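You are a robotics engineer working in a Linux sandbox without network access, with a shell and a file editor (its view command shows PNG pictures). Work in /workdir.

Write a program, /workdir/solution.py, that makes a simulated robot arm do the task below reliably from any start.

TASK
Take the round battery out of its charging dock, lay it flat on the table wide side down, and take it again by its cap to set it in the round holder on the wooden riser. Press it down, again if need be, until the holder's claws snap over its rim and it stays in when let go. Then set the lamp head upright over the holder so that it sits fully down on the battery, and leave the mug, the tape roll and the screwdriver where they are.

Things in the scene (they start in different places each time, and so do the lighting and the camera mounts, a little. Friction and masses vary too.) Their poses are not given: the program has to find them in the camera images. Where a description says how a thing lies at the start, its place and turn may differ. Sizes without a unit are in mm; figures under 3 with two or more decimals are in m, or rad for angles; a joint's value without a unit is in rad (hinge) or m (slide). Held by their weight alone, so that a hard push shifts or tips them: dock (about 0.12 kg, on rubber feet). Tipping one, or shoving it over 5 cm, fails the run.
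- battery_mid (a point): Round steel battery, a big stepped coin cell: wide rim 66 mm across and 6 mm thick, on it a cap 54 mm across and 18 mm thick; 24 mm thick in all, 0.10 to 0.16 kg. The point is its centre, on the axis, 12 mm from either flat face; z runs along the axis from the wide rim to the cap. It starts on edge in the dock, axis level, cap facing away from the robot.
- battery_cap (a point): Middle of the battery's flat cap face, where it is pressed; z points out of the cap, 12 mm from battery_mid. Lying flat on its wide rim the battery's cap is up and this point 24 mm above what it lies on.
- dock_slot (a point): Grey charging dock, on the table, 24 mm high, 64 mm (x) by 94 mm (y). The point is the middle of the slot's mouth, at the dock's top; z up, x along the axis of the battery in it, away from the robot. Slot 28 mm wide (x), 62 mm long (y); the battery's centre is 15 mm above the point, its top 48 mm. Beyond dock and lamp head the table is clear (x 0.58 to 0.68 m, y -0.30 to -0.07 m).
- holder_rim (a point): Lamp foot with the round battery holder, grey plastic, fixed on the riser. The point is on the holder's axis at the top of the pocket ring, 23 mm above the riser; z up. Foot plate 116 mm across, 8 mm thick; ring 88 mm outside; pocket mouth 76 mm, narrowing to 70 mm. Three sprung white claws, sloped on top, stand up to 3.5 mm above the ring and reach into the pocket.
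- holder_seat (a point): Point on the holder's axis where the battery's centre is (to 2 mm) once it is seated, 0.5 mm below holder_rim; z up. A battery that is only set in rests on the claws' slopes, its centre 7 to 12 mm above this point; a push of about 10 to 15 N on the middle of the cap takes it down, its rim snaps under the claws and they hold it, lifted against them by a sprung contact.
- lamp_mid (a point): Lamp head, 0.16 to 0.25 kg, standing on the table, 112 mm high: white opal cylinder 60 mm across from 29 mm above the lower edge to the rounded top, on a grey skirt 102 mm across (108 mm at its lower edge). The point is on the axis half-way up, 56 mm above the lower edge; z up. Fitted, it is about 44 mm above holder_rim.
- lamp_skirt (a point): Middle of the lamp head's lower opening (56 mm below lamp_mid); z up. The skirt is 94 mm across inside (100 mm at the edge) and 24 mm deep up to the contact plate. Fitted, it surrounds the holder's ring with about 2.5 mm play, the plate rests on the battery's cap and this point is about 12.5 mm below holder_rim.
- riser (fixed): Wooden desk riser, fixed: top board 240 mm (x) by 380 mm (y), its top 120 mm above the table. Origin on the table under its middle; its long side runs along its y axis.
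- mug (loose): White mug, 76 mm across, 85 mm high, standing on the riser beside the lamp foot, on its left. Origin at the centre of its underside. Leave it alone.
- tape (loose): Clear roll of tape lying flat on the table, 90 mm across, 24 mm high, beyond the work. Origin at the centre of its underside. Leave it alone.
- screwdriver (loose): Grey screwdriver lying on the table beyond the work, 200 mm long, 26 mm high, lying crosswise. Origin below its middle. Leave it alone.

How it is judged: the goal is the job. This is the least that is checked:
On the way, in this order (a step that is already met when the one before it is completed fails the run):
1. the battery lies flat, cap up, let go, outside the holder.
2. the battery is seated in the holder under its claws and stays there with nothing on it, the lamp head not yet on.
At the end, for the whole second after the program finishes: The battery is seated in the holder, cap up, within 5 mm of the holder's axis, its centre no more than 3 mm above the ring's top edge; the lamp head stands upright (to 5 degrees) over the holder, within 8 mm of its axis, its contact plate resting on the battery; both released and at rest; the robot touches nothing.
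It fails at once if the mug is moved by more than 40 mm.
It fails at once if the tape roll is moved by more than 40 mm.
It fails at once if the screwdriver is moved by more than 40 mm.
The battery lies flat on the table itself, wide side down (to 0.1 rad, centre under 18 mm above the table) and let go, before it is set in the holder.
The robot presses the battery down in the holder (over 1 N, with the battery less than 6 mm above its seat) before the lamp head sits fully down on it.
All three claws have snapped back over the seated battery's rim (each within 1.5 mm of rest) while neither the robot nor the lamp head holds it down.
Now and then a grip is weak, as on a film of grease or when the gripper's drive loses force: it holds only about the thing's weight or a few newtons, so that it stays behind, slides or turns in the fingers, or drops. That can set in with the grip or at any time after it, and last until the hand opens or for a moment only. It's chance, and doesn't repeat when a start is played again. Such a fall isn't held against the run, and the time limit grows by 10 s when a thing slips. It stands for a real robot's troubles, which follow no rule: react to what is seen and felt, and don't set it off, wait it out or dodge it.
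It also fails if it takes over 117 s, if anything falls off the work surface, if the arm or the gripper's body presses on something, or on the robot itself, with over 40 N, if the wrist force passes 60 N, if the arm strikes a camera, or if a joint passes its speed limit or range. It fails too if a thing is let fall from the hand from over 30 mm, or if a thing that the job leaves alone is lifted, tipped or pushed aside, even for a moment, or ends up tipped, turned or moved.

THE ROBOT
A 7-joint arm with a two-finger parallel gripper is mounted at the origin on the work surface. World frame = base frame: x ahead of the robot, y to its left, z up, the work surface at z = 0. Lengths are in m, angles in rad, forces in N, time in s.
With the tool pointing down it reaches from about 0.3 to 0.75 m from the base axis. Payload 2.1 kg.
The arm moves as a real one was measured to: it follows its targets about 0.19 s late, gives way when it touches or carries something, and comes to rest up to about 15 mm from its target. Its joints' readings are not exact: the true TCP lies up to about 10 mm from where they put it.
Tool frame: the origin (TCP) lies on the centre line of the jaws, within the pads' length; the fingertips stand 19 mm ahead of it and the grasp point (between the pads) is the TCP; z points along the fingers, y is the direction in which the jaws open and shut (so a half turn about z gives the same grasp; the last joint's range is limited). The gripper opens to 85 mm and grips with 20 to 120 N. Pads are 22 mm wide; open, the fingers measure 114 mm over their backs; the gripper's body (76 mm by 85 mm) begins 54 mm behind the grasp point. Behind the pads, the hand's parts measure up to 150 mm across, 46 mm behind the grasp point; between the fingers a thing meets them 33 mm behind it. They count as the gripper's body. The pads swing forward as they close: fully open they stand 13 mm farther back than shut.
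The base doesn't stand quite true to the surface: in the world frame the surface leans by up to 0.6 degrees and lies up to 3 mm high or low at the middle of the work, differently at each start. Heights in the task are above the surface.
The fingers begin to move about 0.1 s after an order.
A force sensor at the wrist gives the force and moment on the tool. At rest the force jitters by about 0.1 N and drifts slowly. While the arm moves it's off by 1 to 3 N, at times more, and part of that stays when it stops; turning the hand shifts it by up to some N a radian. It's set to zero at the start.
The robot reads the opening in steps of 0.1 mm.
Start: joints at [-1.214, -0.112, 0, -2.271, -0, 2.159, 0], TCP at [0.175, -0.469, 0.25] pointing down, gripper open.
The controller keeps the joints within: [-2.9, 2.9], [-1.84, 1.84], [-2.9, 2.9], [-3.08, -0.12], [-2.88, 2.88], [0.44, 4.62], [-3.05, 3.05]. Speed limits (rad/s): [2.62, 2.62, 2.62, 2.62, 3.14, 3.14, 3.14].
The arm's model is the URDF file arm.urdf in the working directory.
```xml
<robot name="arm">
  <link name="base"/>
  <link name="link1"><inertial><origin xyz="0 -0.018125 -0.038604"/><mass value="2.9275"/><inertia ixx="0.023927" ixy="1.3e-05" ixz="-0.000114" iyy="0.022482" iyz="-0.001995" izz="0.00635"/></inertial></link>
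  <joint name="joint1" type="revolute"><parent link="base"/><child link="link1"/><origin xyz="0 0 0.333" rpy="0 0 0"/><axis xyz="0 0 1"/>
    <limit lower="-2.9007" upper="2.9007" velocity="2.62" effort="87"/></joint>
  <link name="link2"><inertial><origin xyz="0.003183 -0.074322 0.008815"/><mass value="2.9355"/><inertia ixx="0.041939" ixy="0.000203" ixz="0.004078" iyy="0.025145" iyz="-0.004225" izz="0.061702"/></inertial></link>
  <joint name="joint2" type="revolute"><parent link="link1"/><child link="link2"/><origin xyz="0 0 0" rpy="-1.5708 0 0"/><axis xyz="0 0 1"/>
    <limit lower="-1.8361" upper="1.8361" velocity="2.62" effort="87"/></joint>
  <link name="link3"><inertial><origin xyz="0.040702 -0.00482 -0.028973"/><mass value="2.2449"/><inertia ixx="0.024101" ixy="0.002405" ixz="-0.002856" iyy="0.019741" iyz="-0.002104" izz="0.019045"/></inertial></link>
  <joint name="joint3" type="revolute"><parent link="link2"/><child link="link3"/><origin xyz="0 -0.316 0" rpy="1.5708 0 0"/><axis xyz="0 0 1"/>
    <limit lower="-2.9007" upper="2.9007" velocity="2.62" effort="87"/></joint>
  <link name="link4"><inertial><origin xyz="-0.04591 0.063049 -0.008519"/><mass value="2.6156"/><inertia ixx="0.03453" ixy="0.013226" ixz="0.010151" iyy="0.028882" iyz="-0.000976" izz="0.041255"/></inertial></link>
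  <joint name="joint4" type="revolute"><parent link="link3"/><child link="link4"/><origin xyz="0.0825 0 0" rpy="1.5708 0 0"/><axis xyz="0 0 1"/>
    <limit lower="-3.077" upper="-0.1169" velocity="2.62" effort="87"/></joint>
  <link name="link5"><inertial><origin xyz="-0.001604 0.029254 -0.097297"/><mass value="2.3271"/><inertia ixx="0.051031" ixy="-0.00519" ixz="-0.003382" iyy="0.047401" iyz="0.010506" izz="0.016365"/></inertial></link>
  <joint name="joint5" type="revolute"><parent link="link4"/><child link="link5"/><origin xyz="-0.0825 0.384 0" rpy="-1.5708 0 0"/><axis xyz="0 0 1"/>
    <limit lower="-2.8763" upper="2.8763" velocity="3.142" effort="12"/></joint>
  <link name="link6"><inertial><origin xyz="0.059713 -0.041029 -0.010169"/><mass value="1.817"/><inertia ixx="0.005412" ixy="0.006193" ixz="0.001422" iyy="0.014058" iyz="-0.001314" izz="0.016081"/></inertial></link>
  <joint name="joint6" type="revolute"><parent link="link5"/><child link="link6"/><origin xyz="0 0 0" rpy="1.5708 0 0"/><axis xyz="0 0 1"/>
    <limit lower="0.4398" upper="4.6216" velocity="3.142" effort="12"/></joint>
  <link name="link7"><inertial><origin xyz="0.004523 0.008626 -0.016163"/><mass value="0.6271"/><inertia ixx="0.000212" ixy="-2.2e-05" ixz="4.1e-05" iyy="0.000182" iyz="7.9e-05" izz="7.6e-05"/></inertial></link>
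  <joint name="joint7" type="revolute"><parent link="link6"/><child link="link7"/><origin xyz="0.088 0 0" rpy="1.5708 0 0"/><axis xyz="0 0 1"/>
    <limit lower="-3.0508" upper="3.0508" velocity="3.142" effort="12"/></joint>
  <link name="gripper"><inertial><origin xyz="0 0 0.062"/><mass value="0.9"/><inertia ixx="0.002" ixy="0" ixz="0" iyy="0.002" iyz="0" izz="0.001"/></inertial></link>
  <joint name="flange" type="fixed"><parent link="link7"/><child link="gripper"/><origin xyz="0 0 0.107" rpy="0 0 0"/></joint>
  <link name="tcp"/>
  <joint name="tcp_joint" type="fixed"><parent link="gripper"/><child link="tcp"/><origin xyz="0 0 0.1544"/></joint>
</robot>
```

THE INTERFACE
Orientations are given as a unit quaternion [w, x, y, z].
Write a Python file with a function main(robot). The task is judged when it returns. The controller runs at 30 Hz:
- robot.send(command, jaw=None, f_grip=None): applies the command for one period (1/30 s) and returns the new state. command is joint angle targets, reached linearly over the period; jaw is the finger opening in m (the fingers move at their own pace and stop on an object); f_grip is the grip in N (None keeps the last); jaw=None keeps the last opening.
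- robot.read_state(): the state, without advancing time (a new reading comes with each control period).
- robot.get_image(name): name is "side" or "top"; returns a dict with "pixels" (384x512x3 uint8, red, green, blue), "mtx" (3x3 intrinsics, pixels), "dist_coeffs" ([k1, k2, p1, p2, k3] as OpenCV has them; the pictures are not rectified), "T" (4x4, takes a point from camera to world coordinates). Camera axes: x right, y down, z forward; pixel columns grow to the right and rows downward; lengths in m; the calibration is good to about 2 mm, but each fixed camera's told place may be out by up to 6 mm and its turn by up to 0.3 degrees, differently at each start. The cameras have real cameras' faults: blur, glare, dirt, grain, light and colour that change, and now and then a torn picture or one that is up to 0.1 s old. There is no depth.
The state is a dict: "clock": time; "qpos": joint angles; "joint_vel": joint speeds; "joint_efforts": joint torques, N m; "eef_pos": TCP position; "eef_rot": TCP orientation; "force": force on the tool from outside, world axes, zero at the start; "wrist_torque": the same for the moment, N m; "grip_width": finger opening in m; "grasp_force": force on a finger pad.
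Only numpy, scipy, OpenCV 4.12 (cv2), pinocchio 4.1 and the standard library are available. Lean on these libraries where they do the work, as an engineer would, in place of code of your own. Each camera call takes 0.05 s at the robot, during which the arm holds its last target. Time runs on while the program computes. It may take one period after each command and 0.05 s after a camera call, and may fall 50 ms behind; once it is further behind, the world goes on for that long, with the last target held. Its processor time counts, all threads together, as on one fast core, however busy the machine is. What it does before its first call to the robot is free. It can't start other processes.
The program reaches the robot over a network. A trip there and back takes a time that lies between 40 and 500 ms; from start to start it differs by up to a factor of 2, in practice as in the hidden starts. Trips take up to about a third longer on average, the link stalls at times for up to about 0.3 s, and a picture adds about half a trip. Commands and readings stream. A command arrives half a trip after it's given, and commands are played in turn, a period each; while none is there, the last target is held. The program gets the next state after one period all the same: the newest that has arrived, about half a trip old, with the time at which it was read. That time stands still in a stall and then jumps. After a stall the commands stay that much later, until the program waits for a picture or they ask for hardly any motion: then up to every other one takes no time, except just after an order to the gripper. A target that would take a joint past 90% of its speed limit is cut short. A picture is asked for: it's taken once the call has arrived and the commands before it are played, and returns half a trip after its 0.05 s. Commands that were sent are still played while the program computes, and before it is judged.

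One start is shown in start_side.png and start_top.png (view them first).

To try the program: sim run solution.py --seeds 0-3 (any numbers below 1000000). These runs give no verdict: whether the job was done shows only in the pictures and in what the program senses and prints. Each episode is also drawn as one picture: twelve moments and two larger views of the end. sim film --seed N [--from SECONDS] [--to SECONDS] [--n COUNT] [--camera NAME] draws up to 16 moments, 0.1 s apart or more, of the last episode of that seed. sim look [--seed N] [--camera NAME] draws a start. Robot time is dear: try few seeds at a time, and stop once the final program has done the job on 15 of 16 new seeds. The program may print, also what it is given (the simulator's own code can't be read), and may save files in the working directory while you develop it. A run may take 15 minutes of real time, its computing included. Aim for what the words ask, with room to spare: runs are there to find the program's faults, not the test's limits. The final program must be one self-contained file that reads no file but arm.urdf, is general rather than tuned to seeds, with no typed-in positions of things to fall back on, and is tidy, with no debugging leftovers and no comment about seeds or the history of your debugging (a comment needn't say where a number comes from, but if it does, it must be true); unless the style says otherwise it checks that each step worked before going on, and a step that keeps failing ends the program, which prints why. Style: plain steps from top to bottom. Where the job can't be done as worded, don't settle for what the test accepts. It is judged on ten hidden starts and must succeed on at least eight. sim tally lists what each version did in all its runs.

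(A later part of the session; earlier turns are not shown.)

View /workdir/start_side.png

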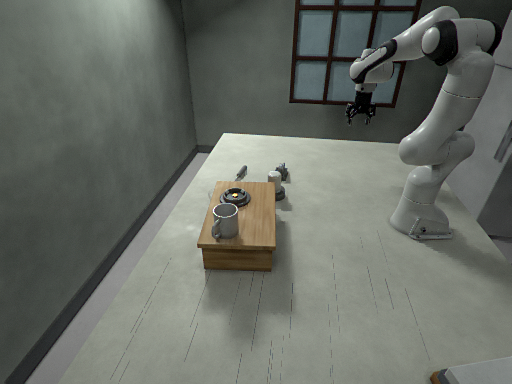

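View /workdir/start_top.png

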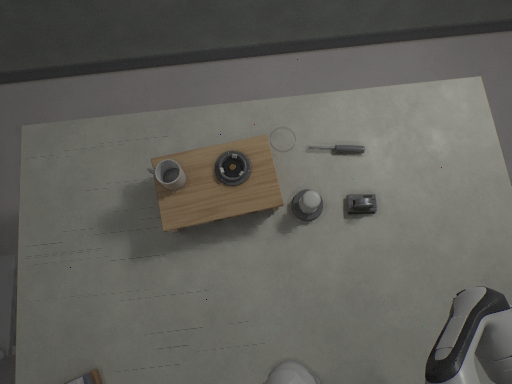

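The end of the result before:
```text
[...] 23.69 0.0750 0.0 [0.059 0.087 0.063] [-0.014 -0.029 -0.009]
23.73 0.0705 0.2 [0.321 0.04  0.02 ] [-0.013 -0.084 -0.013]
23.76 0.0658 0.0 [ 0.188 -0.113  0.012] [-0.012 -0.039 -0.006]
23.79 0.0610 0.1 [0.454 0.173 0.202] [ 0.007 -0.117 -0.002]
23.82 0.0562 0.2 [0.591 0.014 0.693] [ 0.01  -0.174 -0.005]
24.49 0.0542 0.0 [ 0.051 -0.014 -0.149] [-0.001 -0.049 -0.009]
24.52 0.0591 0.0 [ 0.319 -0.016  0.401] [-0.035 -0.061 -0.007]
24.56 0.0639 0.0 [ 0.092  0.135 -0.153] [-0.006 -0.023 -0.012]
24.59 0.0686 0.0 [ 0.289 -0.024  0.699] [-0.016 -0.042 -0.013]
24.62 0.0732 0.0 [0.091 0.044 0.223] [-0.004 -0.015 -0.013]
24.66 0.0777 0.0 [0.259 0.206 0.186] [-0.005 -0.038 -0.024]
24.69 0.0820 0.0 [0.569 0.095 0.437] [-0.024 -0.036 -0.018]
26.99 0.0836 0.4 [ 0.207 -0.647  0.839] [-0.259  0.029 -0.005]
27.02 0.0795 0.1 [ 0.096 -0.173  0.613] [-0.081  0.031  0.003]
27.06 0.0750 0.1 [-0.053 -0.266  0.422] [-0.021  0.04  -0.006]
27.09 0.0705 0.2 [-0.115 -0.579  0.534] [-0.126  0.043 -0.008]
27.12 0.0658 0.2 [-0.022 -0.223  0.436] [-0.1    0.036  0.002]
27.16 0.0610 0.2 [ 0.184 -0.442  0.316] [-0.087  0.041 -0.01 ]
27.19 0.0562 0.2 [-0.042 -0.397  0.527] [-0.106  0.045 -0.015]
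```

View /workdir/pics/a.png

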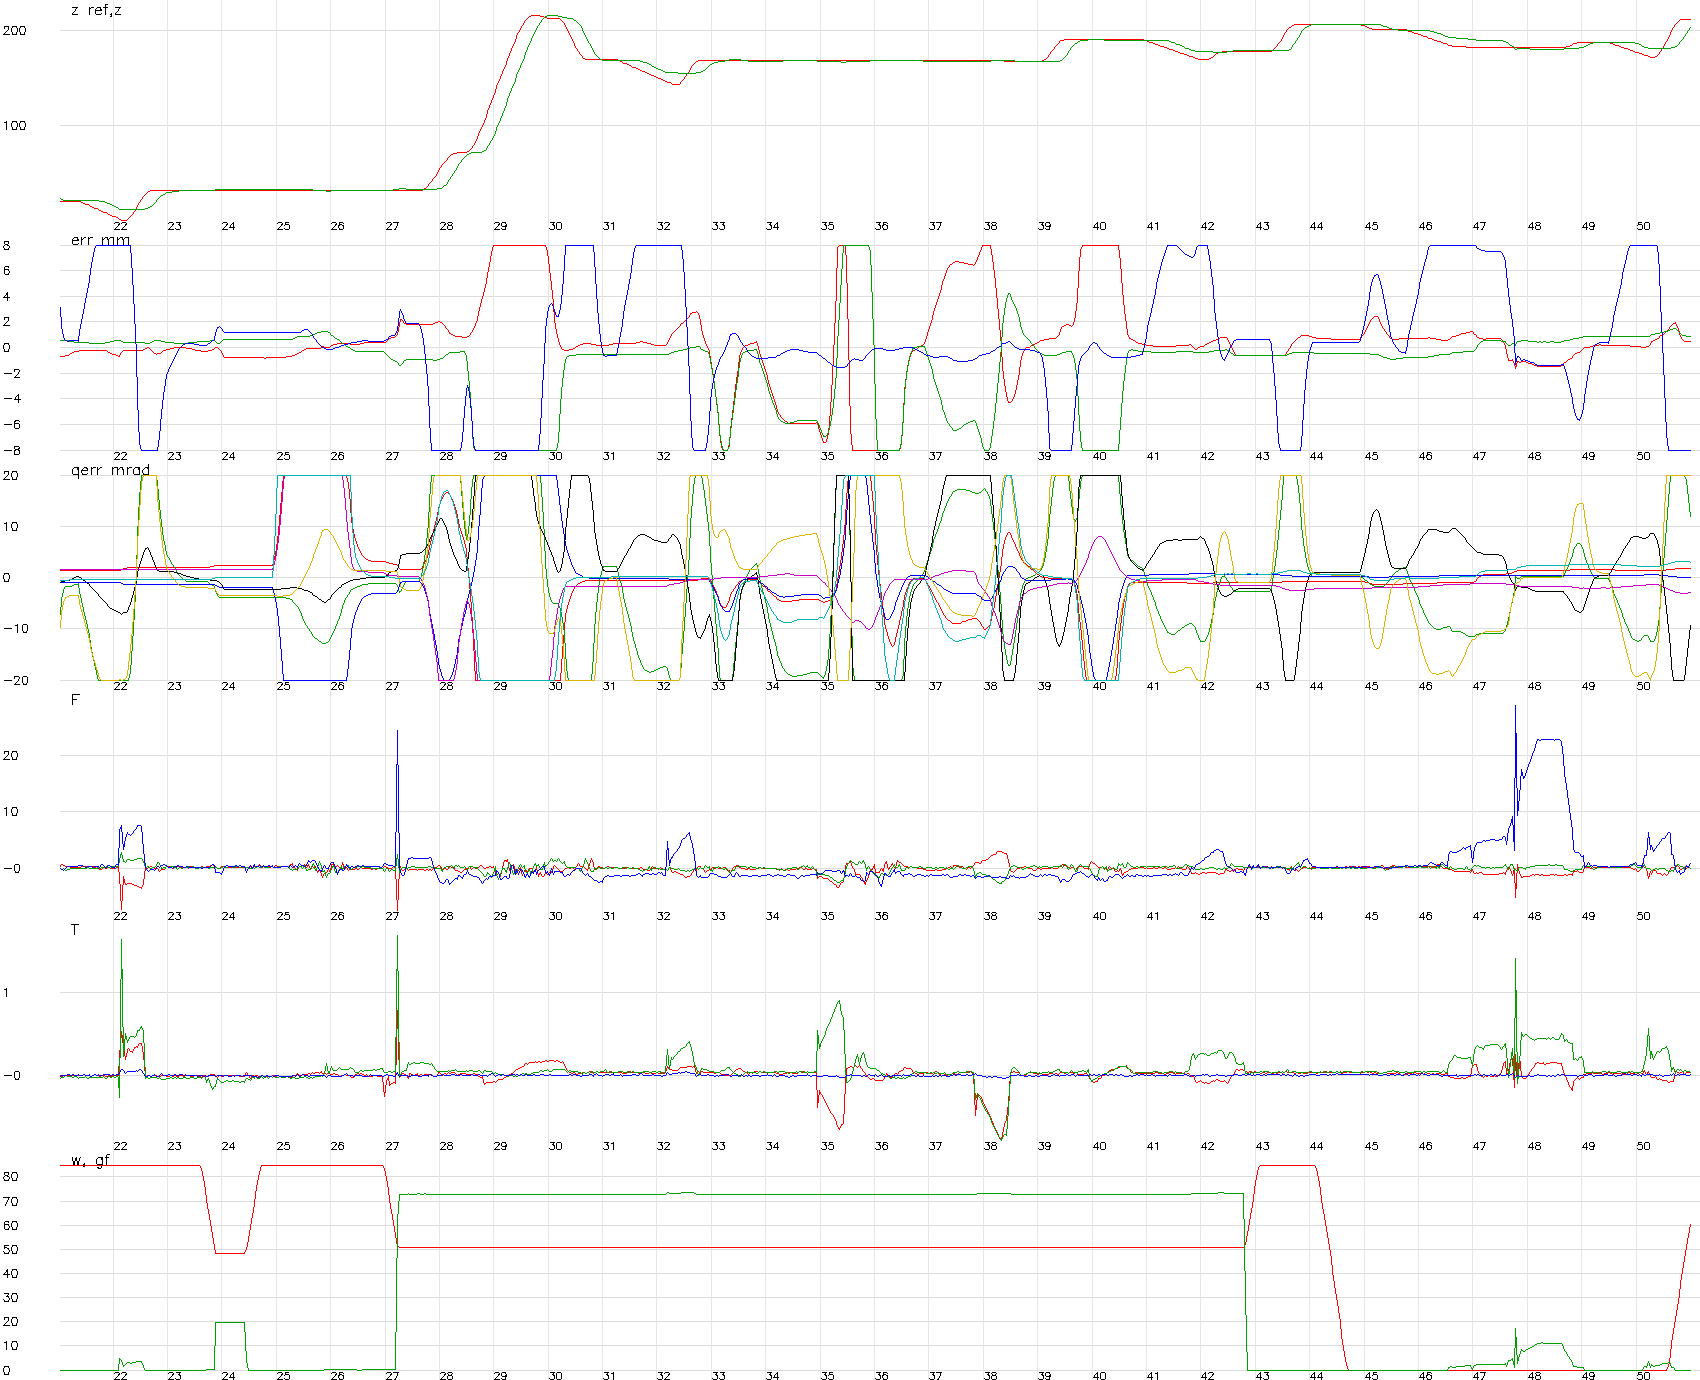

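```bash
cd /workdir; PYTHONPATH=dev python3 - <<'E'
from ed import edit
edit(
("OPEN, HALF_PAD = 0.085, 0.011\n","OPEN, HALF_PAD = 0.085, 0.011\nSHORTFALL = 0.006  # on average the arm has to be sent this much further out than the camera says\n"),
("        self.offset = np.zeros(3)  # from the camera's coordinates to the arm's own\n","        self.offset = np.zeros(3)  # from the camera's coordinates to the arm's own, beyond the shortfall\n"),
("        self.dock = self.find_dock(view)\n","        self.not_dock = []  # places that looked like the dock but did not feel like it\n        self.dock = self.find_dock(view)\n"),
("    def beside_riser(self",'''    def to_arm(self, point):
        """A point that the camera gave, in the arm's coordinates."""
        return point + SHORTFALL * heading(np.arctan2(point[1], point[0])) + self.offset

    def beside_riser(self'''),
(("    def find_dock","    def search"),'''    def find_dock(self, view):
        def allowed(points):
            return np.all([self.beside_riser(points), from_axis(points, self.lamp) > SKIRT_RADIUS + 0.03,
                           *(from_axis(points, place) > 0.03 for place in self.not_dock)], axis=0)

        return require(view.find(dock_edges, WORK_AREA, 0, np.arange(-0.9, 0.91, 0.15), allowed), "dock")

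'''),
("return -0.008 < self.width - 2 * radius < 0.003","return -0.008 < self.width - 2 * radius < 0.001"),
("their corners 5 mm short of the rim and 4 mm above the dock","their corners just short of the rim and 4 mm above the dock"),
("BATTERY_HEIGHT / 2 + 0.005 + tip","BATTERY_HEIGHT / 2 + 0.001 + tip"),
("middle = scene.dock.point + (DOCK","middle = scene.to_arm(scene.dock.point) + (DOCK"),
("point = scene.dock.point + scene.offset + (DOCK","point = scene.to_arm(scene.dock.point) + (DOCK"),
("""    contact = arm.touch_down(point[2] - 0.035, "the dock")
""","""    contact = arm.touch(-UP, 0.033)
    if contact is None:
        scene.not_dock.append(scene.dock.point)
        raise Failed("felt nothing where the dock should be")
"""),
(("        if arm.grip(CAP_RADIUS):\n            return","        arm.release()\n    raise"),'''        on_cap = arm.grip(CAP_RADIUS)
        if on_cap and arm.width > 2 * CAP_RADIUS - 0.004:
            return
        print('dock width', arm.width)
        if arm.width > 2 * CAP_RADIUS:  # on the rim
            point += 0.005 * heading(yaw)
        else:  # on the cap with the very corners, or past it
            point -= (0.004 if on_cap else 0.009) * heading(yaw)
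'''),
("flat + 0.024","flat + 0.028"),
("""    if from_axis(laid, scene.battery) < 0.016:
        scene.offset[:2] = (laid - scene.battery)[:2]
""","""    miss = (laid - scene.to_arm(scene.battery))[:2]
    if np.linalg.norm(miss) < 0.02:  # any more, and the battery has rolled or slid
        scene.offset[:2] += miss
"""),
(("def recover_laying","def take_battery"),'''def recover_laying(arm, scene):
    """See where dock and battery are. Returns whether the battery has come to lie flat on the table."""
    view = look(arm, scene)
    scene.dock = scene.find_dock(view)
    found = search_battery(view, scene)
    if found.score > SURE_MATCH and found.point[2] == 0:
        scene.battery = found.point
    return scene.battery is not None


def centre_and_grip(arm, point, yaws, radius, what):
    """Squeeze a round thing at one yaw and grip it at the other, which centres it both ways.
    Returns where its axis is in the tool's frame."""
    def close_at(yaw, close):
        arm.line(point, hand(yaw))
        arm.settle(0.003)
        close()
        if not arm.holds(radius):
            raise Failed(f"the fingers do not find {what} (opening {1000 * arm.width:.0f} mm)")

    def squeeze(yaw):
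        """Returns whether the pads met the full diameter, and not a chord with their edges."""
        close_at(yaw, lambda: arm.fingers(2 * radius - 0.02, GENTLE_FORCE))
        full, across = arm.width > 2 * radius - 0.002, heading(yaw + np.pi / 2)
        print("squeeze", arm.width)
        point[:] += ((arm.point - point) @ across) * across
        arm.release()
        return full

    point = point.copy()
    if not squeeze(yaws[0]):
        squeeze(yaws[1])
        squeeze(yaws[0])
    close_at(yaws[1], lambda: arm.grip(radius))
    return np.array([(point - arm.point) @ heading(yaws[1]), 0, 0])


'''),
(("def find_battery","def grip_in_dock"),'''def search_battery(view, scene):
    found = scene.search(view, battery_edges, lambda points: (
        (from_axis(points, scene.lamp) > SKIRT_RADIUS + 0.025) & (from_axis(points, scene.dock.point) > 0.04)))
    print("search", found)
    return found


'''),
("def require(found, name, least=0.25)","def require(found, name, least=FAIR_MATCH)"),
('Found = namedtuple("Found", "point yaw score")\n','Found = namedtuple("Found", "point yaw score")\nFAIR_MATCH, SURE_MATCH = 0.25, 0.36  # scores needed where a thing is expected, and where it may not be\n'),
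("scene.battery = find_battery(look(arm, scene), scene)",'scene.battery = require(search_battery(look(arm, scene), scene), "battery, lying flat,", SURE_MATCH).point'),
("foot = scene.battery + scene.offset","foot = scene.to_arm(scene.battery)"),
("(scene.holder + scene.offset if scene.axis is None else scene.axis)[2]","(scene.to_arm(scene.holder) if scene.axis is None else scene.axis)[2]"),
("guess = scene.holder + scene.offset * [0.5, 0.5, 1] + under[2] * UP  # the offset holds less well so far away","guess = scene.to_arm(scene.holder) + under[2] * UP"),
("axis - (scene.holder + scene.offset)[:2], axis - scene.holder[:2]","axis - scene.to_arm(scene.holder)[:2]"),
("scene.offset[:2] = (scene.offset[:2] + axis - scene.holder[:2]) / 2","scene.offset[:2] += (axis - scene.to_arm(scene.holder)[:2]) / 3"),
("point = scene.lamp + scene.offset + grip_height * UP","point = scene.to_arm(scene.lamp) + grip_height * UP"),
("scene.lamp = scene.axis - scene.offset + skirt * UP","scene.lamp = scene.holder + skirt * UP"),
(("def recover_lamp","def let_go"),'''def recover_lamp(arm, scene):
    """Find the lamp head; on the riser it may stand on the holder, so there feel how high it is."""
    found = scene.search(look(arm, scene), lamp_edges, lambda points: from_axis(points, scene.dock.point) > 0.05)
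    print("search", found)
    scene.lamp = require(found, "lamp head, standing upright,").point
    if scene.lamp[2] > 0:
        if from_axis(scene.lamp, scene.holder) < 0.015:
            scene.lamp[:2] = (scene.holder + scene.axis - scene.to_arm(scene.holder))[:2]
        top = scene.to_arm(scene.lamp) + (LAMP_HEIGHT + fingertip(0)) * UP
        arm.jaw = 0.0
        arm.travel(scene, posture(top + 0.05 * UP, 0))
        scene.lamp[2] += arm.touch_down(top[2] - 0.015, "the lamp head", speed=0.03)[2] - top[2]
        arm.jaw = OPEN
        arm.rise(0.02)


'''),
("    arm.rise(0.05)\n\n\ndef persist","    with suppress(Failed):  # already as high as it reaches here\n        arm.rise(0.05)\n\n\ndef persist"),
("from functools","from contextlib import suppress\nfrom functools"),
)
E
cat > dev/fp.py <<'E'
from tv import *
A=[]
for f in sorted(glob.glob('data/start*.pkl')):
    d=pickle.load(open(f,'rb'))['top'];s=Scene(d);v=View(d);s.not_dock=[s.dock.point+[a,b,0] for a in(-.02,0,.02) for b in (-.02,0,.02)]
    try:k=s.find_dock(v)
    except Failed:k=s.dock._replace(score=0)
    t=time.process_time();b=s.search(v,battery_edges,lambda p:(from_axis(p,s.lamp)>.079)&(from_axis(p,s.dock.point)>.04));t=time.process_time()-t
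    l=s.search(v,lamp_edges,lambda p:(from_axis(p,s.lamp)>.06)&(from_axis(p,s.dock.point)>.05))
    print('%.2f'%s.dock.score,k.point,'%.2f'%k.score,'| bat',b.point-s.holder,'%.2f %.2fs'%(b.score,t),'| lamp',l.point-s.holder,'%.2f'%l.score)
    A.append(crop(d,dock_edges,*k[:2],24,4))
cv2.imwrite('pics/a.png',np.vstack([np.hstack(A[i:i+8]) for i in range(0,24,8)]))
E
python3 dev/fp.py; python3 dev/tv.py >/dev/null; python3 dev/fp.py >/dev/null; python3 dev/tp.py | cut -c1-60
```

View /workdir/pics/a.png

```text
0.48 [ 0.409 -0.012  0.   ] 0.25 | bat [-0.003  0.015  0.   ] 0.40 0.10s | lamp [-0.004  0.021  0.   ] 0.35
0.55 [0.402 0.052 0.   ] 0.27 | bat [-0.185 -0.305 -0.12 ] 0.32 0.12s | lamp [-0.009  0.01   0.   ] 0.29
0.53 [ 0.511 -0.291  0.   ] 0.00 | bat [-0.005  0.006  0.   ] 0.40 0.10s | lamp [-0.004  0.003  0.   ] 0.34
0.45 [ 0.487 -0.157  0.   ] 0.00 | bat [ 0.001 -0.001  0.   ] 0.37 0.11s | lamp [ 0.005 -0.003  0.   ] 0.38
0.53 [ 0.512 -0.115  0.   ] 0.00 | bat [-0.001  0.017  0.   ] 0.38 0.11s | lamp [-0.009  0.017  0.   ] 0.35
0.49 [ 0.542 -0.366  0.   ] 0.00 | bat [0.001 0.001 0.   ] 0.41 0.07s | lamp [-0.     0.006  0.   ] 0.35
0.53 [ 0.399 -0.247  0.   ] 0.00 | bat [-0.008  0.003  0.   ] 0.39 0.08s | lamp [-0.007  0.002  0.   ] 0.32
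0.55 [ 0.432 -0.247  0.   ] 0.00 | bat [-0.001  0.005  0.   ] 0.39 0.13s | lamp [-0.012  0.002  0.   ] 0.36
0.54 [ 0.447 -0.042  0.   ] 0.26 | bat [0.002 0.004 0.   ] 0.40 0.07s | lamp [-0.008  0.004  0.   ] 0.34
0.56 [ 0.39  -0.136  0.   ] 0.32 | bat [0.01  0.013 0.   ] 0.39 0.07s | lamp [-0.01   0.017  0.   ] 0.38
0.50 [ 0.42  -0.346  0.   ] 0.28 | bat [0.001 0.015 0.   ] 0.37 0.11s | lamp [-0.003  0.005  0.   ] 0.35
0.44 [ 0.384 -0.199  0.   ] 0.00 | bat [ 0.004 -0.002  0.   ] 0.39 0.07s | lamp [0.001 0.019 0.   ] 0.32
0.54 [ 0.408 -0.183  0.   ] 0.00 | bat [-0.001  0.005  0.   ] 0.40 0.14s | lamp [-0.002  0.007  0.   ] 0.31
0.50 [ 0.439 -0.444  0.   ] 0.00 | bat [ 0.007 -0.003  0.   ] 0.37 0.10s | lamp [-0.002  0.007  0.   ] 0.34
0.52 [ 0.388 -0.275  0.   ] 0.00 | bat [0.013 0.009 0.   ] 0.38 0.13s | lamp [0.02  0.012 0.   ] 0.34
0.59 [ 0.421 -0.169  0.   ] 0.00 | bat [0.003 0.001 0.   ] 0.41 0.11s | lamp [ 0.007 -0.     0.   ] 0.37
0.52 [ 0.547 -0.053  0.   ] 0.00 | bat [0.002 0.004 0.   ] 0.42 0.14s | lamp [0.008 0.005 0.   ] 0.30
0.56 [ 0.57 -0.25  0.  ] 0.00 | bat [-0.     0.006  0.   ] 0.43 0.07s | lamp [-0.008  0.009  0.   ] 0.31
0.54 [ 0.453 -0.146  0.   ] 0.00 | bat [-0.006  0.006  0.   ] 0.38 0.07s | lamp [0.007 0.003 0.   ] 0.37
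0.56 [ 0.465 -0.027  0.   ] 0.00 | bat [0.002 0.002 0.   ] 0.40 0.07s | lamp [-0.004  0.003  0.   ] 0.36
0.32 [ 0.324 -0.192  0.   ] 0.26 | bat [-0.003  0.009  0.   ] 0.39 0.08s | lamp [-0.014 -0.     0.   ] 0.35
0.53 [ 0.387 -0.035  0.   ] 0.26 | bat [-0.084 -0.426 -0.12 ] 0.36 0.12s | lamp [-0.013  0.01   0.   ] 0.37
0.48 [ 0.396 -0.417  0.   ] 0.00 | bat [-0.003  0.003  0.   ] 0.42 0.10s | lamp [-0.011  0.005  0.   ] 0.35
0.38 [ 0.395 -0.321  0.   ] 0.00 | bat [-0.002  0.014  0.   ] 0.41 0.11s | lamp [-0.005  0.006  0.   ] 0.34
0 0.06s tilt 42 clr 0.068 True lay [ 0.39 -0.34  0.07] 0.040
1 0.05s tilt 42 clr 0.068 True lay [ 0.47 -0.38  0.07] 0.040
2 0.07s tilt 42 clr 0.068 True lay [ 0.39 -0.34  0.07] 0.040
3 0.06s tilt 42 clr 0.068 True lay [ 0.51 -0.34  0.07] 0.040
4 0.07s tilt 42 clr 0.068 True lay [ 0.39 -0.11  0.07] 0.032
5 0.14s tilt 30 clr 0.077 True lay [ 0.39 -0.42  0.06] 0.025
6 0.05s tilt 42 clr 0.068 True lay [ 0.43 -0.38  0.07] 0.029
7 0.07s tilt 42 clr 0.051 True lay [ 0.39 -0.42  0.07] 0.040
8 0.07s tilt 42 clr 0.068 True lay [ 0.43 -0.22  0.07] 0.035
9 0.05s tilt 42 clr 0.068 True lay [ 0.51 -0.26  0.07] 0.028
10 0.05s tilt 42 clr 0.068 True lay [ 0.51 -0.06  0.07] 0.03
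11 0.26s tilt 18 clr 0.032 True lay [ 0.4  -0.34  0.06] 0.02
12 0.06s tilt 34 clr 0.032 True lay [ 0.43 -0.34  0.06] 0.02
13 0.06s tilt 34 clr 0.075 True lay [ 0.43 -0.3   0.06] 0.03
14 0.05s tilt 42 clr 0.068 True lay [ 0.39 -0.42  0.07] 0.03
15 0.08s tilt 42 clr 0.068 True lay [ 0.55 -0.26  0.07] 0.03
16 0.07s tilt 42 clr 0.057 True lay [ 0.55 -0.22  0.07] 0.03
17 0.05s tilt 42 clr 0.022 True lay [ 0.47 -0.35  0.07] 0.04
18 0.05s tilt 42 clr 0.068 True lay [ 0.55 -0.26  0.07] 0.03
19 0.06s tilt 42 clr 0.051 True lay [ 0.55 -0.14  0.07] 0.03
20 0.14s tilt 30 clr 0.037 True lay [ 0.39 -0.42  0.06] 0.02
21 0.20s tilt 18 clr 0.073 True lay [ 0.44 -0.3   0.06] 0.02
22 0.05s tilt 42 clr 0.055 True lay [ 0.55 -0.42  0.07] 0.04
23 0.05s tilt 42 clr 0.068 True lay [ 0.39 -0.46  0.07] 0.02
```

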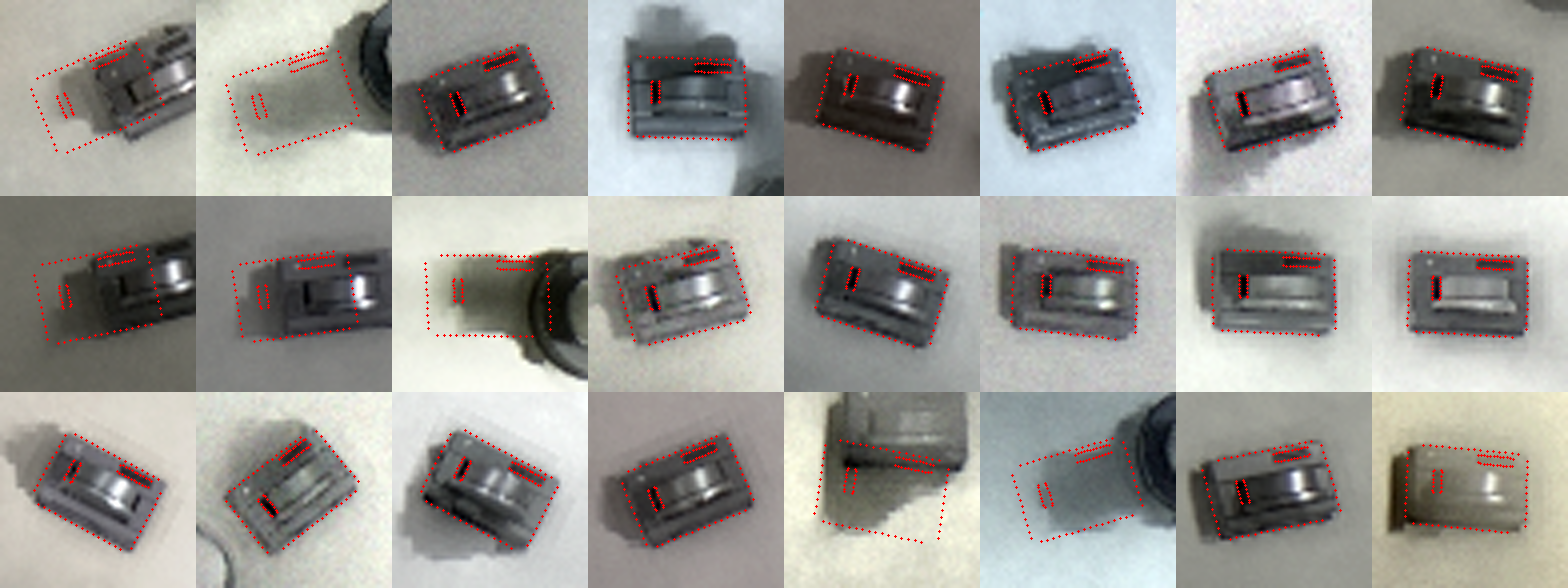

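```bash
cd /workdir; PYTHONPATH=dev python3 - <<'E'
from ed import edit
edit(
(("    def on_riser","    def find_dock"),""),
(("    def search(self","    def distance"),'''    def search(self, view, model, radius, others=()):
        """Where a round thing that was lost now stands clear on the table or on the riser, or None.
        `others` are the middles and radii of further round things, which would look like it."""
        def clear(points):
            taken = [(self.holder, RING_RADIUS), (self.mug, MUG_RADIUS), *others]
            return np.all([from_rectangle(points, self.dock, DOCK_SIZE) > radius - 0.008,
                           *(from_axis(points, middle) > size + radius - 0.008 for middle, size in taken)], axis=0)

        found = max(view.find(model, FALL_AREA, 0, allowed=lambda points: clear(points) & self.beside_riser(points)),
                    view.find(model, around(self.riser.point, 0.21), RISER_HEIGHT, allowed=lambda points: (
                        clear(points) & (from_rectangle(points, self.riser, RISER_SIZE) < 0))),
                    key=lambda found: found.score)
        print("search", found)
        return found.point if found.score > SURE_MATCH else None

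'''),
(("def search_battery","def grip_in_dock"),'''def search_battery(view, scene):
    return scene.search(view, battery_edges, RIM_RADIUS, [(scene.lamp, SKIRT_RADIUS + 0.02)])


'''),
("""    if found.score > SURE_MATCH and found.point[2] == 0:
        scene.battery = found.point
""","""    if found is not None and found[2] == 0:
        scene.battery = found
"""),
('''    scene.battery = require(search_battery(look(arm, scene), scene), "battery, lying flat,", SURE_MATCH).point
''','''    """Find the battery. If it is not to be seen in the open, the fingers will try the holder."""
    found = search_battery(look(arm, scene), scene)
    scene.battery = scene.holder if found is None else found
'''),
("""    foot = scene.to_arm(scene.battery)
""","""    foot = scene.to_arm(scene.battery)
"""),
("foot[2] = (scene.to_arm(scene.holder) if scene.axis is None else scene.axis)[2] + RING_HEIGHT","foot = (foot if scene.axis is None else scene.axis) + RING_HEIGHT * UP"),
(("def recover_lamp","        top = scene.to_arm"),'''def recover_lamp(arm, scene):
    """Find the lamp head. If it is not to be seen in the open, or is on the riser, feel for its top."""
    found = scene.search(look(arm, scene), lamp_edges, SKIRT_RADIUS)
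    scene.lamp = scene.holder + scene.axis - scene.to_arm(scene.holder) if found is None else found
    if scene.lamp[2] > 0:
'''),
("top + 0.05 * UP, 0","top + 0.06 * UP, 0"),
("def require(found, name, least=FAIR_MATCH):\n    if found.score < least:","def require(found, name):\n    if found.score < FAIR_MATCH:"),
)
E
cat > dev/fp.py <<'E'
from tv import *
for f in sorted(glob.glob('data/start*.pkl')):
    d=pickle.load(open(f,'rb'))['top'];s=Scene(d);v=View(d)
    search_battery(v,s);s.search(v,lamp_edges,SKIRT_RADIUS)
E
python3 dev/fp.py | sed 's/.*float64(\(0\...\).*/\1/' | paste - - | tr '\n' ';'
cat > dev/inj.sh <<'E'
# usage: inj.sh seed grip_number lift_height_mm delay_s : opens the fingers once that load has been lifted so far
cd /workdir; cat solution.py dev/wrap.txt > dev/inj_$1.py
cat >> dev/inj_$1.py <<P

_m2=main
def main(robot):
    st=dict(n=0,was=False,z=0,t=None)
    o=Arm.step
    def step(s,q,*a):
        c=s.push<0
        if c and not st['was']:st['n']+=1;st['z']=s.aim[2]
        st['was']=c
        if c and st['n']==$2 and st['t'] is None and s.aim[2]-st['z']>=$3/1000:st['t']=s.state['clock']+$4
        if st['t'] and st['t']<=s.state['clock']<st['t']+.3:
            j=s.jaw;s.jaw=j+.026
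            try:return o(s,q,*a)
            finally:s.jaw=j
        return o(s,q,*a)
    Arm.step=step
    _m2(robot);print('injected at',st['t'])
P
sim run dev/inj_$1.py --seeds $1 > data/inj_$1.txt 2>&1; mv $(grep -o 'data/run.*pkl' data/inj_$1.txt) data/log_$1.pkl
E
(bash dev/inj.sh 19 1 0 0 & bash dev/inj.sh 20 2 15 0 & bash dev/inj.sh 21 3 10 0 & bash dev/inj.sh 22 2 140 1.6 & wait); cat data/inj_{19,20,21,22}.txt | grep -v -e LOG -e printed
```

```text
0.31	0.46;0.31	0.59;0.29	0.59;0.32	0.55;0.33	0.46;0.31	0.63;0.28	0.60;0.34	0.44;0.30	0.42;0.33	0.45;0.35	0.39;0.31	0.45;0.32	0.47;0.34	0.58;0.27	0.56;0.28	0.47;0.33	0.44;0.26	0.57;0.35	0.41;0.30	0.44;0.29	0.47;0.33	0.60;0.37	0.48;0.35	0.59;seed 19: ran (93.82 s, 0.78 s of it while the program computed)
  peaks (forces smoothed over 0.04 s; joint_speed as a share of its limit): {'wrist_N': 22.16, 'joint_speed': 0.61}
    dock width 0.034026
    dock width 0.049648
    lay_battery at 13 s: the battery slipped from the fingers at the dock
    search Found(point=array([0.5084, 0.4544, 0.12  ]), yaw=0.0, score=np.float64(0.2995942533016205))
    dock width 0.034026
    dock width 0.034026
    dock width 0.049434
    lay 0.7330382858376184 [ 0.5519 -0.1436  0.0324] 0.006303957989610823 0.050932
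    battery Found(point=array([ 0.5598, -0.128 ,  0.    ]), yaw=0.0, score=np.float64(0.5162013173103333)) [ 0.5587 -0.1402  0.0189]
    offset [-0.0069 -0.0109  0.0007]
    T 41.4
    table 0.005626029369063066 0.0006684842277132168
    squeeze 0.052965
    riser z 0.0011679763954872378
    axis [0.0045 0.0054]
    set [ 0.0002 -0.0004  0.0234] 0.051253
    press 0.04599865580505422 0.033156810735116865 0.03467381653374718 [-0.2394 -0.2717 22.0732]
    T 72.7667
    squeeze 0.059491999999999996
    lamp [ 0.0017 -0.0002  0.0019] 0.058422
    lamp top -0.00013007216539512312
    Done: the battery is seated and the lamp head is fully down on it.
    injected at 11.7667
seed 19 drawn, picture: /workdir/pics/film_41_19.png
1 run
seed 20: ran (87.3 s, 0.57 s of it while the program computed)
  peaks (forces smoothed over 0.04 s; joint_speed as a share of its limit): {'wrist_N': 21.76, 'joint_speed': 0.63}
    lay 0.3141592653589793 [ 0.4349 -0.3013  0.0352] 0.003062166598336677 0.05136
    battery Found(point=array([ 0.4339, -0.303 ,  0.    ]), yaw=0.0, score=np.float64(0.48669883608818054)) [ 0.4394 -0.2991  0.024 ]
    offset [0.0006 0.0074 0.0089]
    T 18.3083
    table 0.008017738943337044 0.008880579184021534
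    squeeze 0.052965
    seat_battery at 31 s: the battery slipped from the fingers on the way to the holder
    search Found(point=array([ 0.4318, -0.3064,  0.    ]), yaw=0.0, score=np.float64(0.4781028926372528))
    table 0.008031318739276448 0.008017738943337044
    squeeze 0.052965
    riser z -1.8081852100823581e-06
    axis [-0.0008 -0.004 ]
    set [ 0.0004 -0.0001  0.0223] 0.051253
    press 0.04490840175336103 0.03242545209027514 0.033895241351350636 [-0.8689  0.13   21.7153]
    T 67.1917
    squeeze 0.059491999999999996
    lamp [ 0.0016 -0.0002  0.0015] 0.058315
    lamp top -0.0008699100823217898
    Done: the battery is seated and the lamp head is fully down on it.
    injected at 27.6083
seed 20 drawn, picture: /workdir/pics/film_42_20.png
1 run
seed 21: ran (84.71 s, 0.61 s of it while the program computed)
  peaks (forces smoothed over 0.04 s; joint_speed as a share of its limit): {'wrist_N': 21.63, 'joint_speed': 0.59}
    dock width 0.049541
    lay 0.7330382858376184 [ 0.5517 -0.4204  0.0415] 0.006604424422696063 0.050825
    battery Found(point=array([ 0.5587, -0.4093,  0.    ]), yaw=0.0, score=np.float64(0.5471516251564026)) [ 0.5593 -0.42    0.028 ]
    offset [-0.0042 -0.0071  0.0095]
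    T 19.0
    table 0.01142758746341248 0.009483978128671744
    squeeze 0.053072
    riser z -0.0032878669905059155
    axis [-0.0007  0.0009]
    set [ 0.0003 -0.0008  0.0213] 0.05136
    press 0.04469492273547912 0.0319921499051552 0.0332217729592951 [-0.5224 -0.3471 21.7998]
    T 51.925
    squeeze 0.059385
    fit_lamp at 60 s: the lamp head slipped from the fingers
    search Found(point=array([ 0.451 , -0.2609,  0.    ]), yaw=0.0, score=np.float64(0.47043001651763916))
    squeeze 0.059385
    lamp [ 0.0012 -0.0003 -0.0001] 0.058422
    lamp top -0.0013851156597725622
    Done: the battery is seated and the lamp head is fully down on it.
    injected at 59.1917
seed 21 drawn, picture: /workdir/pics/film_44_21.png
1 run
seed 22: ran (51.13 s, 0.53 s of it while the program computed)
  peaks (forces smoothed over 0.04 s; joint_speed as a share of its limit): {'wrist_N': 10.64, 'joint_speed': 0.63}
    lay 0.5235987755982988 [ 0.3909 -0.4169  0.0257] -0.00093086903412401 0.051467
    battery Found(point=array([ 0.3968, -0.4132,  0.    ]), yaw=0.0, score=np.float64(0.5067188739776611)) [ 0.3985 -0.4177  0.0134]
    offset [-0.0025 -0.0002  0.0024]
    T 19.1583
    table 0.006728038252297501 0.0024176357199406223
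    squeeze 0.052965
    seat_battery at 32 s: the battery slipped from the fingers on the way to the holder
    search Found(point=array([0.5278, 0.0019, 0.12  ]), yaw=0.0, score=np.float64(0.3533674478530884))
    seat_battery at 40 s: the fingers do not find the battery's cap (opening 34 mm)
    search Found(point=array([0.5276, 0.0013, 0.12  ]), yaw=0.0, score=np.float64(0.35476842522621155))
    seat_battery at 48 s: the fingers do not find the battery's cap (opening 34 mm)
    Stopped: seat_battery failed 3 times.
    injected at 30.725
seed 22 drawn, picture: /workdir/pics/film_43_22.png
1 run
```

```bash
cd /workdir; python3 - <<'E'
import pickle,cv2,numpy as np
L,I=pickle.load(open('data/log_22.pkl','rb'))
cv2.imwrite('pics/a.png',cv2.resize(I[7][2]['pixels'][110:290,150:430,::-1],None,fx=5,fy=5,interpolation=cv2.INTER_CUBIC))
E
sim film --seed 22 --from 30.4 --to 32.6 --n 12
```

View /workdir/pics/a.png

```text
picture: /workdir/pics/part_2_22.png
```

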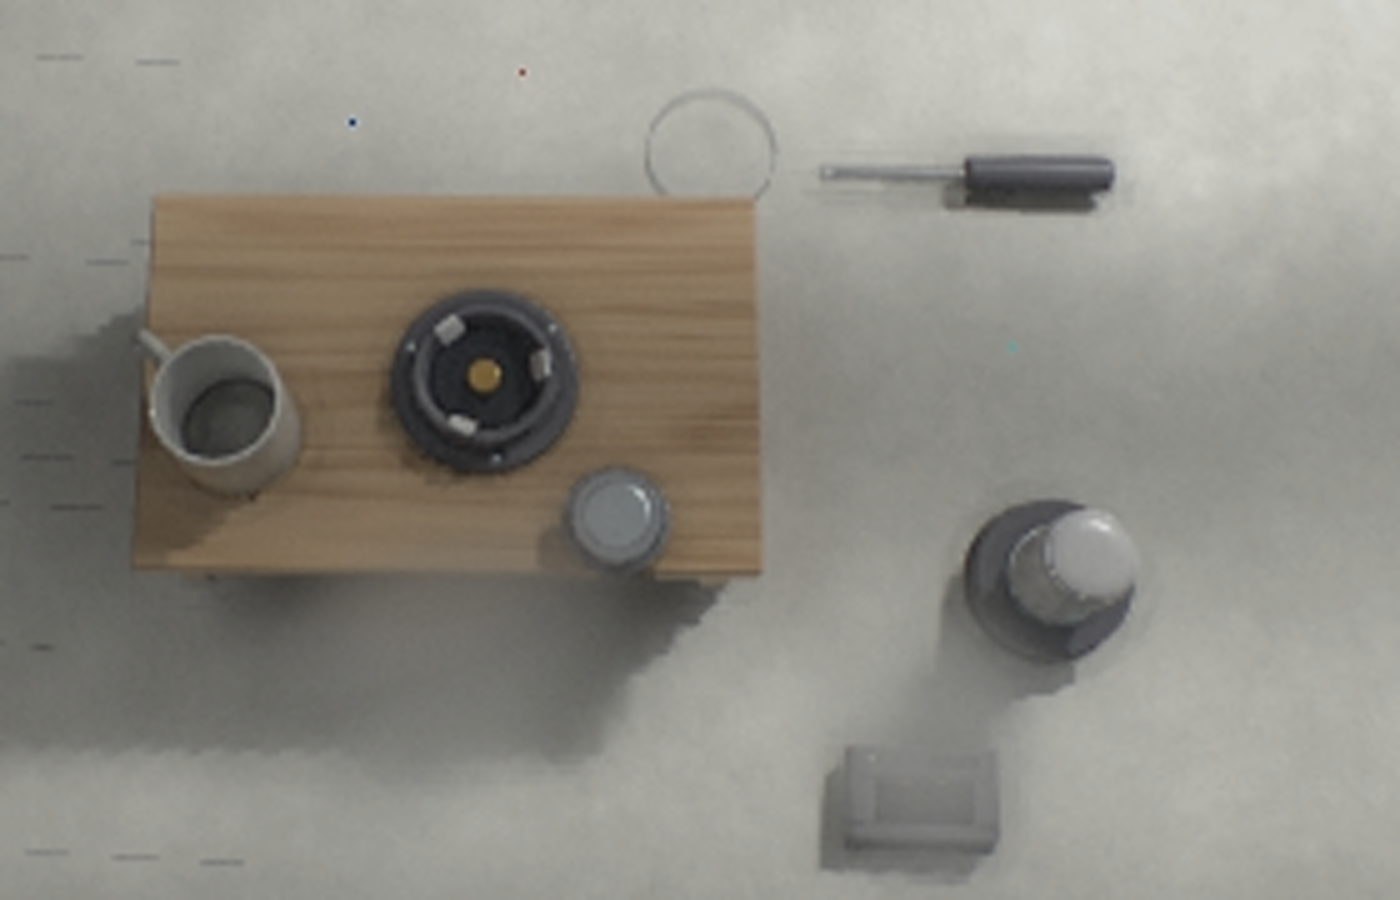

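```bash
cd /workdir; cat > dev/bs.py <<'E'
from tv import *
import copy
acc=[];A=[]
for f in sorted(glob.glob('data/log_*.pkl')):
    L,I=pickle.load(open(f,'rb'));S=[[i[2] for i in I[k:k+3]] for k in range(0,len(I),3)];s=Scene(S[0]);v0=View(S[0])
    for d in S[1:]:
        v=View(d);w=copy.copy(v);w.slope=v.slope-v0.slope
        import io,contextlib
        def sr(v,m,r,o):
            b=io.StringIO()
            with contextlib.redirect_stdout(b):s.search(v,m,r,o)
            return eval(b.getvalue()[7:],dict(Found=Found,array=np.array,np=np))
        o=[(s.lamp,.074)];a=sr(v,battery_edges,.033,o);b=sr(w,battery_edges,.033,o);c=sr(w,battery_edges,.033,o+[(b.point,.04)]);l=sr(v,lamp_edges,.054,[(s.lamp,.02)])
        print(f,a.point,'%.2f'%a.score,b.point,'%.2f rival %.2f'%(b.score,c.score),'lamp rival %.2f'%l.score)
        if a.score>.34:
            g=np.arange(.05,-.05,-.0003);Y,X=np.meshgrid(g,g);P=np.stack([X,Y,0*X+.024],-1)+a.point
            im=cv2.remap(np.median([x['pixels'] for x in d],0).mean(2).astype(np.float32),v.project(P),None,cv2.INTER_CUBIC);acc.append((im-im.mean())/im.std());A.append(crop(d,battery_edges,a.point,0,16,5))
im=cv2.cvtColor(cv2.normalize(np.mean(acc,0),None,0,255,cv2.NORM_MINMAX).astype(np.uint8),cv2.COLOR_GRAY2BGR)
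for a in range(-40,41,10):
    for b in range(-40,41,10):cv2.circle(im,(round((50-a)/.3),round((50-b)/.3)),1,(0,0,255),-1)
cv2.imwrite('pics/a.png',np.hstack([im[:330],np.vstack([np.hstack(A[:8]),np.hstack(A[-8:])])]))
E
python3 dev/bs.py
```

View /workdir/pics/a.png

```text
data/log_10.pkl [ 0.515 -0.254  0.   ] 0.47 [ 0.516 -0.244  0.   ] 0.43 rival 0.23 lamp rival 0.22
data/log_11.pkl [ 0.506 -0.062  0.   ] 0.55 [ 0.505 -0.062  0.   ] 0.55 rival 0.26 lamp rival 0.19
data/log_12.pkl [ 0.397 -0.407  0.   ] 0.50 [ 0.397 -0.407  0.   ] 0.50 rival 0.38 lamp rival 0.23
data/log_13.pkl [ 0.433 -0.293  0.   ] 0.42 [ 0.44  -0.293  0.   ] 0.41 rival 0.32 lamp rival 0.17
data/log_14.pkl [ 0.436 -0.329  0.   ] 0.43 [ 0.436 -0.327  0.   ] 0.38 rival 0.30 lamp rival 0.23
data/log_15.pkl [ 0.551 -0.216  0.   ] 0.55 [ 0.551 -0.215  0.   ] 0.53 rival 0.31 lamp rival 0.22
data/log_16.pkl [ 0.474 -0.342  0.   ] 0.51 [ 0.475 -0.342  0.   ] 0.49 rival 0.23 lamp rival 0.23
data/log_17.pkl [ 0.546 -0.249  0.   ] 0.42 [ 0.533 -0.255  0.   ] 0.47 rival 0.26 lamp rival 0.22
data/log_18.pkl [ 0.554 -0.219  0.   ] 0.56 [ 0.554 -0.219  0.   ] 0.56 rival 0.26 lamp rival 0.26
data/log_19.pkl [0.508 0.454 0.12 ] 0.30 [0.439 0.039 0.   ] 0.25 rival 0.20 lamp rival 0.22
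data/log_19.pkl [ 0.56  -0.128  0.   ] 0.52 [ 0.56  -0.128  0.   ] 0.50 rival 0.22 lamp rival 0.23
data/log_20.pkl [ 0.434 -0.303  0.   ] 0.49 [ 0.434 -0.303  0.   ] 0.50 rival 0.20 lamp rival 0.24
data/log_20.pkl [ 0.432 -0.306  0.   ] 0.48 [ 0.432 -0.306  0.   ] 0.48 rival 0.25 lamp rival 0.18
data/log_21.pkl [ 0.559 -0.409  0.   ] 0.55 [ 0.559 -0.409  0.   ] 0.53 rival 0.31 lamp rival 0.17
data/log_21.pkl [0.624 0.389 0.12 ] 0.27 [ 0.269 -0.352  0.   ] 0.22 rival 0.19 lamp rival 0.17
data/log_22.pkl [ 0.397 -0.413  0.   ] 0.51 [ 0.397 -0.414  0.   ] 0.50 rival 0.38 lamp rival 0.22
data/log_22.pkl [0.528 0.002 0.12 ] 0.35 [0.526 0.003 0.12 ] 0.40 rival 0.27 lamp rival 0.19
data/log_22.pkl [0.528 0.001 0.12 ] 0.35 [0.525 0.003 0.12 ] 0.41 rival 0.31 lamp rival 0.20
data/log_7.pkl [ 0.554 -0.184  0.   ] 0.50 [ 0.554 -0.184  0.   ] 0.51 rival 0.22 lamp rival 0.22
data/log_7.pkl [0.559 0.52  0.12 ] 0.30 [ 0.53  -0.313  0.   ] 0.36 rival 0.31 lamp rival 0.22
data/log_8.pkl [ 0.517 -0.22   0.   ] 0.42 [ 0.517 -0.22   0.   ] 0.39 rival 0.26 lamp rival 0.25
data/log_8.pkl [0.541 0.228 0.12 ] 0.29 [ 0.541 -0.316  0.   ] 0.32 rival 0.24 lamp rival 0.26
data/log_9.pkl [ 0.405 -0.332  0.   ] 0.43 [ 0.408 -0.332  0.   ] 0.44 rival 0.28 lamp rival 0.17
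```

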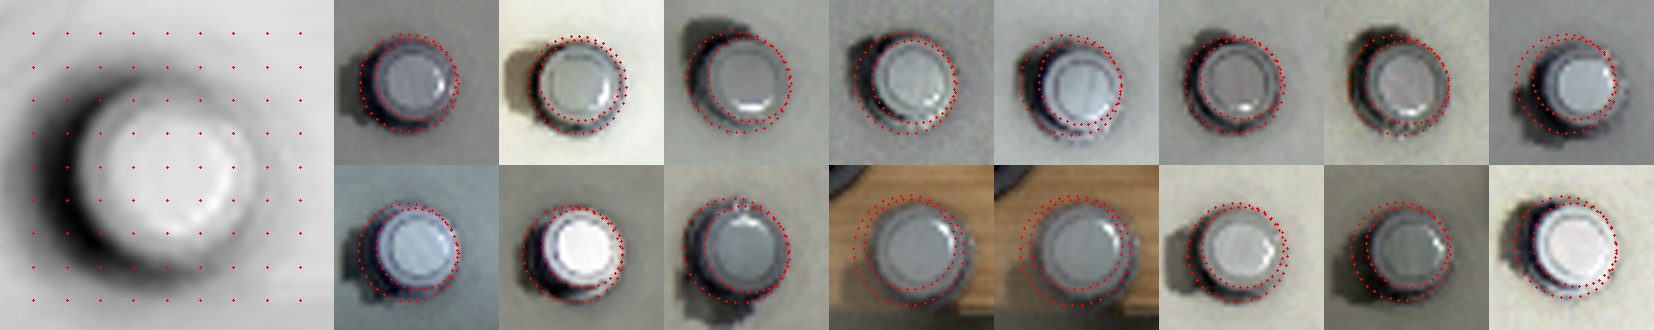

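```bash
cd /workdir; PYTHONPATH=dev python3 - <<'E'
from ed import edit
edit(("circle(RIM_RADIUS, 0.001, 0), circle(RIM_RADIUS, RIM_HEIGHT, 0)","circle(RIM_RADIUS, 0.001, 1), circle(RIM_RADIUS, RIM_HEIGHT, 1)"),
("BATTERY_CAP = circle(CAP_RADIUS, BATTERY_HEIGHT, 0)","BATTERY_CAP = np.vstack([circle(CAP_RADIUS, BATTERY_HEIGHT, -1), circle(0.0195, BATTERY_HEIGHT, -1)])"))
edit(("w.slope=v.slope-v0.slope","w.slope=v.slope"),("a.score>.34","a.score>.28"),("16,5))","16,5))"),("np.hstack(A[:8]),np.hstack(A[-8:])","np.hstack(A[:9]),np.hstack(A[-9:])"),f='dev/bs.py')
E
python3 dev/bs.py | cut -c1-45,60-;python3 dev/fp.py | sed 's/.*float64(\(-*0\...\).*/\1/' | paste - - | tr '\n' ';'
```

View /workdir/pics/a.png

```text
data/log_10.pkl [ 0.514 -0.254  0.   ] 0.43 [ 0.   ] 0.43 rival 0.18 lamp rival 0.22
data/log_11.pkl [ 0.505 -0.063  0.   ] 0.36 [ 0.   ] 0.36 rival 0.13 lamp rival 0.19
data/log_12.pkl [ 0.396 -0.406  0.   ] 0.37 [ 0.   ] 0.37 rival 0.16 lamp rival 0.23
data/log_13.pkl [ 0.434 -0.293  0.   ] 0.34 [ 0.   ] 0.34 rival 0.15 lamp rival 0.17
data/log_14.pkl [ 0.433 -0.336  0.   ] 0.31 [ 0.   ] 0.31 rival 0.16 lamp rival 0.23
data/log_15.pkl [ 0.549 -0.213  0.   ] 0.40 [ 0.   ] 0.40 rival 0.15 lamp rival 0.22
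data/log_16.pkl [ 0.473 -0.342  0.   ] 0.43 [ 0.   ] 0.43 rival 0.15 lamp rival 0.23
data/log_17.pkl [ 0.542 -0.258  0.   ] 0.41 [ 0.   ] 0.41 rival 0.18 lamp rival 0.22
data/log_18.pkl [ 0.551 -0.219  0.   ] 0.37 [ 0.   ] 0.37 rival 0.15 lamp rival 0.26
data/log_19.pkl [ 0.482 -0.552  0.   ] 0.22 [ 0.   ] 0.22 rival 0.18 lamp rival 0.22
data/log_19.pkl [ 0.558 -0.128  0.   ] 0.48 [ 0.   ] 0.48 rival 0.21 lamp rival 0.23
data/log_20.pkl [ 0.434 -0.304  0.   ] 0.38 [ 0.   ] 0.38 rival 0.17 lamp rival 0.24
data/log_20.pkl [ 0.432 -0.308  0.   ] 0.39 [ 0.   ] 0.39 rival 0.14 lamp rival 0.18
data/log_21.pkl [ 0.559 -0.41   0.   ] 0.43 [ 0.   ] 0.43 rival 0.15 lamp rival 0.17
data/log_21.pkl [0.571 0.392 0.12 ] 0.15 [0.5] 0.15 rival 0.13 lamp rival 0.17
data/log_22.pkl [ 0.398 -0.412  0.   ] 0.42 [ 0.   ] 0.42 rival 0.19 lamp rival 0.22
data/log_22.pkl [ 0.526 -0.005  0.12 ] 0.37 [ 0.12 ] 0.37 rival 0.19 lamp rival 0.19
data/log_22.pkl [ 0.526 -0.005  0.12 ] 0.38 [ 0.12 ] 0.38 rival 0.18 lamp rival 0.20
data/log_7.pkl [ 0.553 -0.185  0.   ] 0.43 [ 0.   ] 0.43 rival 0.20 lamp rival 0.22
data/log_7.pkl [0.558 0.515 0.12 ] 0.17 [0.55 0.17 rival 0.16 lamp rival 0.22
data/log_8.pkl [ 0.515 -0.224  0.   ] 0.36 [ 0.   ] 0.36 rival 0.14 lamp rival 0.25
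data/log_8.pkl [0.455 0.228 0.12 ] 0.14 [0.45 0.14 rival 0.14 lamp rival 0.26
data/log_9.pkl [ 0.401 -0.333  0.   ] 0.32 [ 0.   ] 0.32 rival 0.16 lamp rival 0.17
0.19	0.46;0.17	0.59;0.16	0.59;0.16	0.55;0.18	0.46;0.15	0.63;0.13	0.60;0.20	0.44;0.13	0.42;0.18	0.45;0.13	0.39;0.15	0.45;0.17	0.47;0.13	0.58;0.15	0.56;0.17	0.47;0.14	0.44;0.15	0.57;0.17	0.41;0.20	0.44;0.17	0.47;0.16	0.60;0.15	0.48;0.16	0.59;
```

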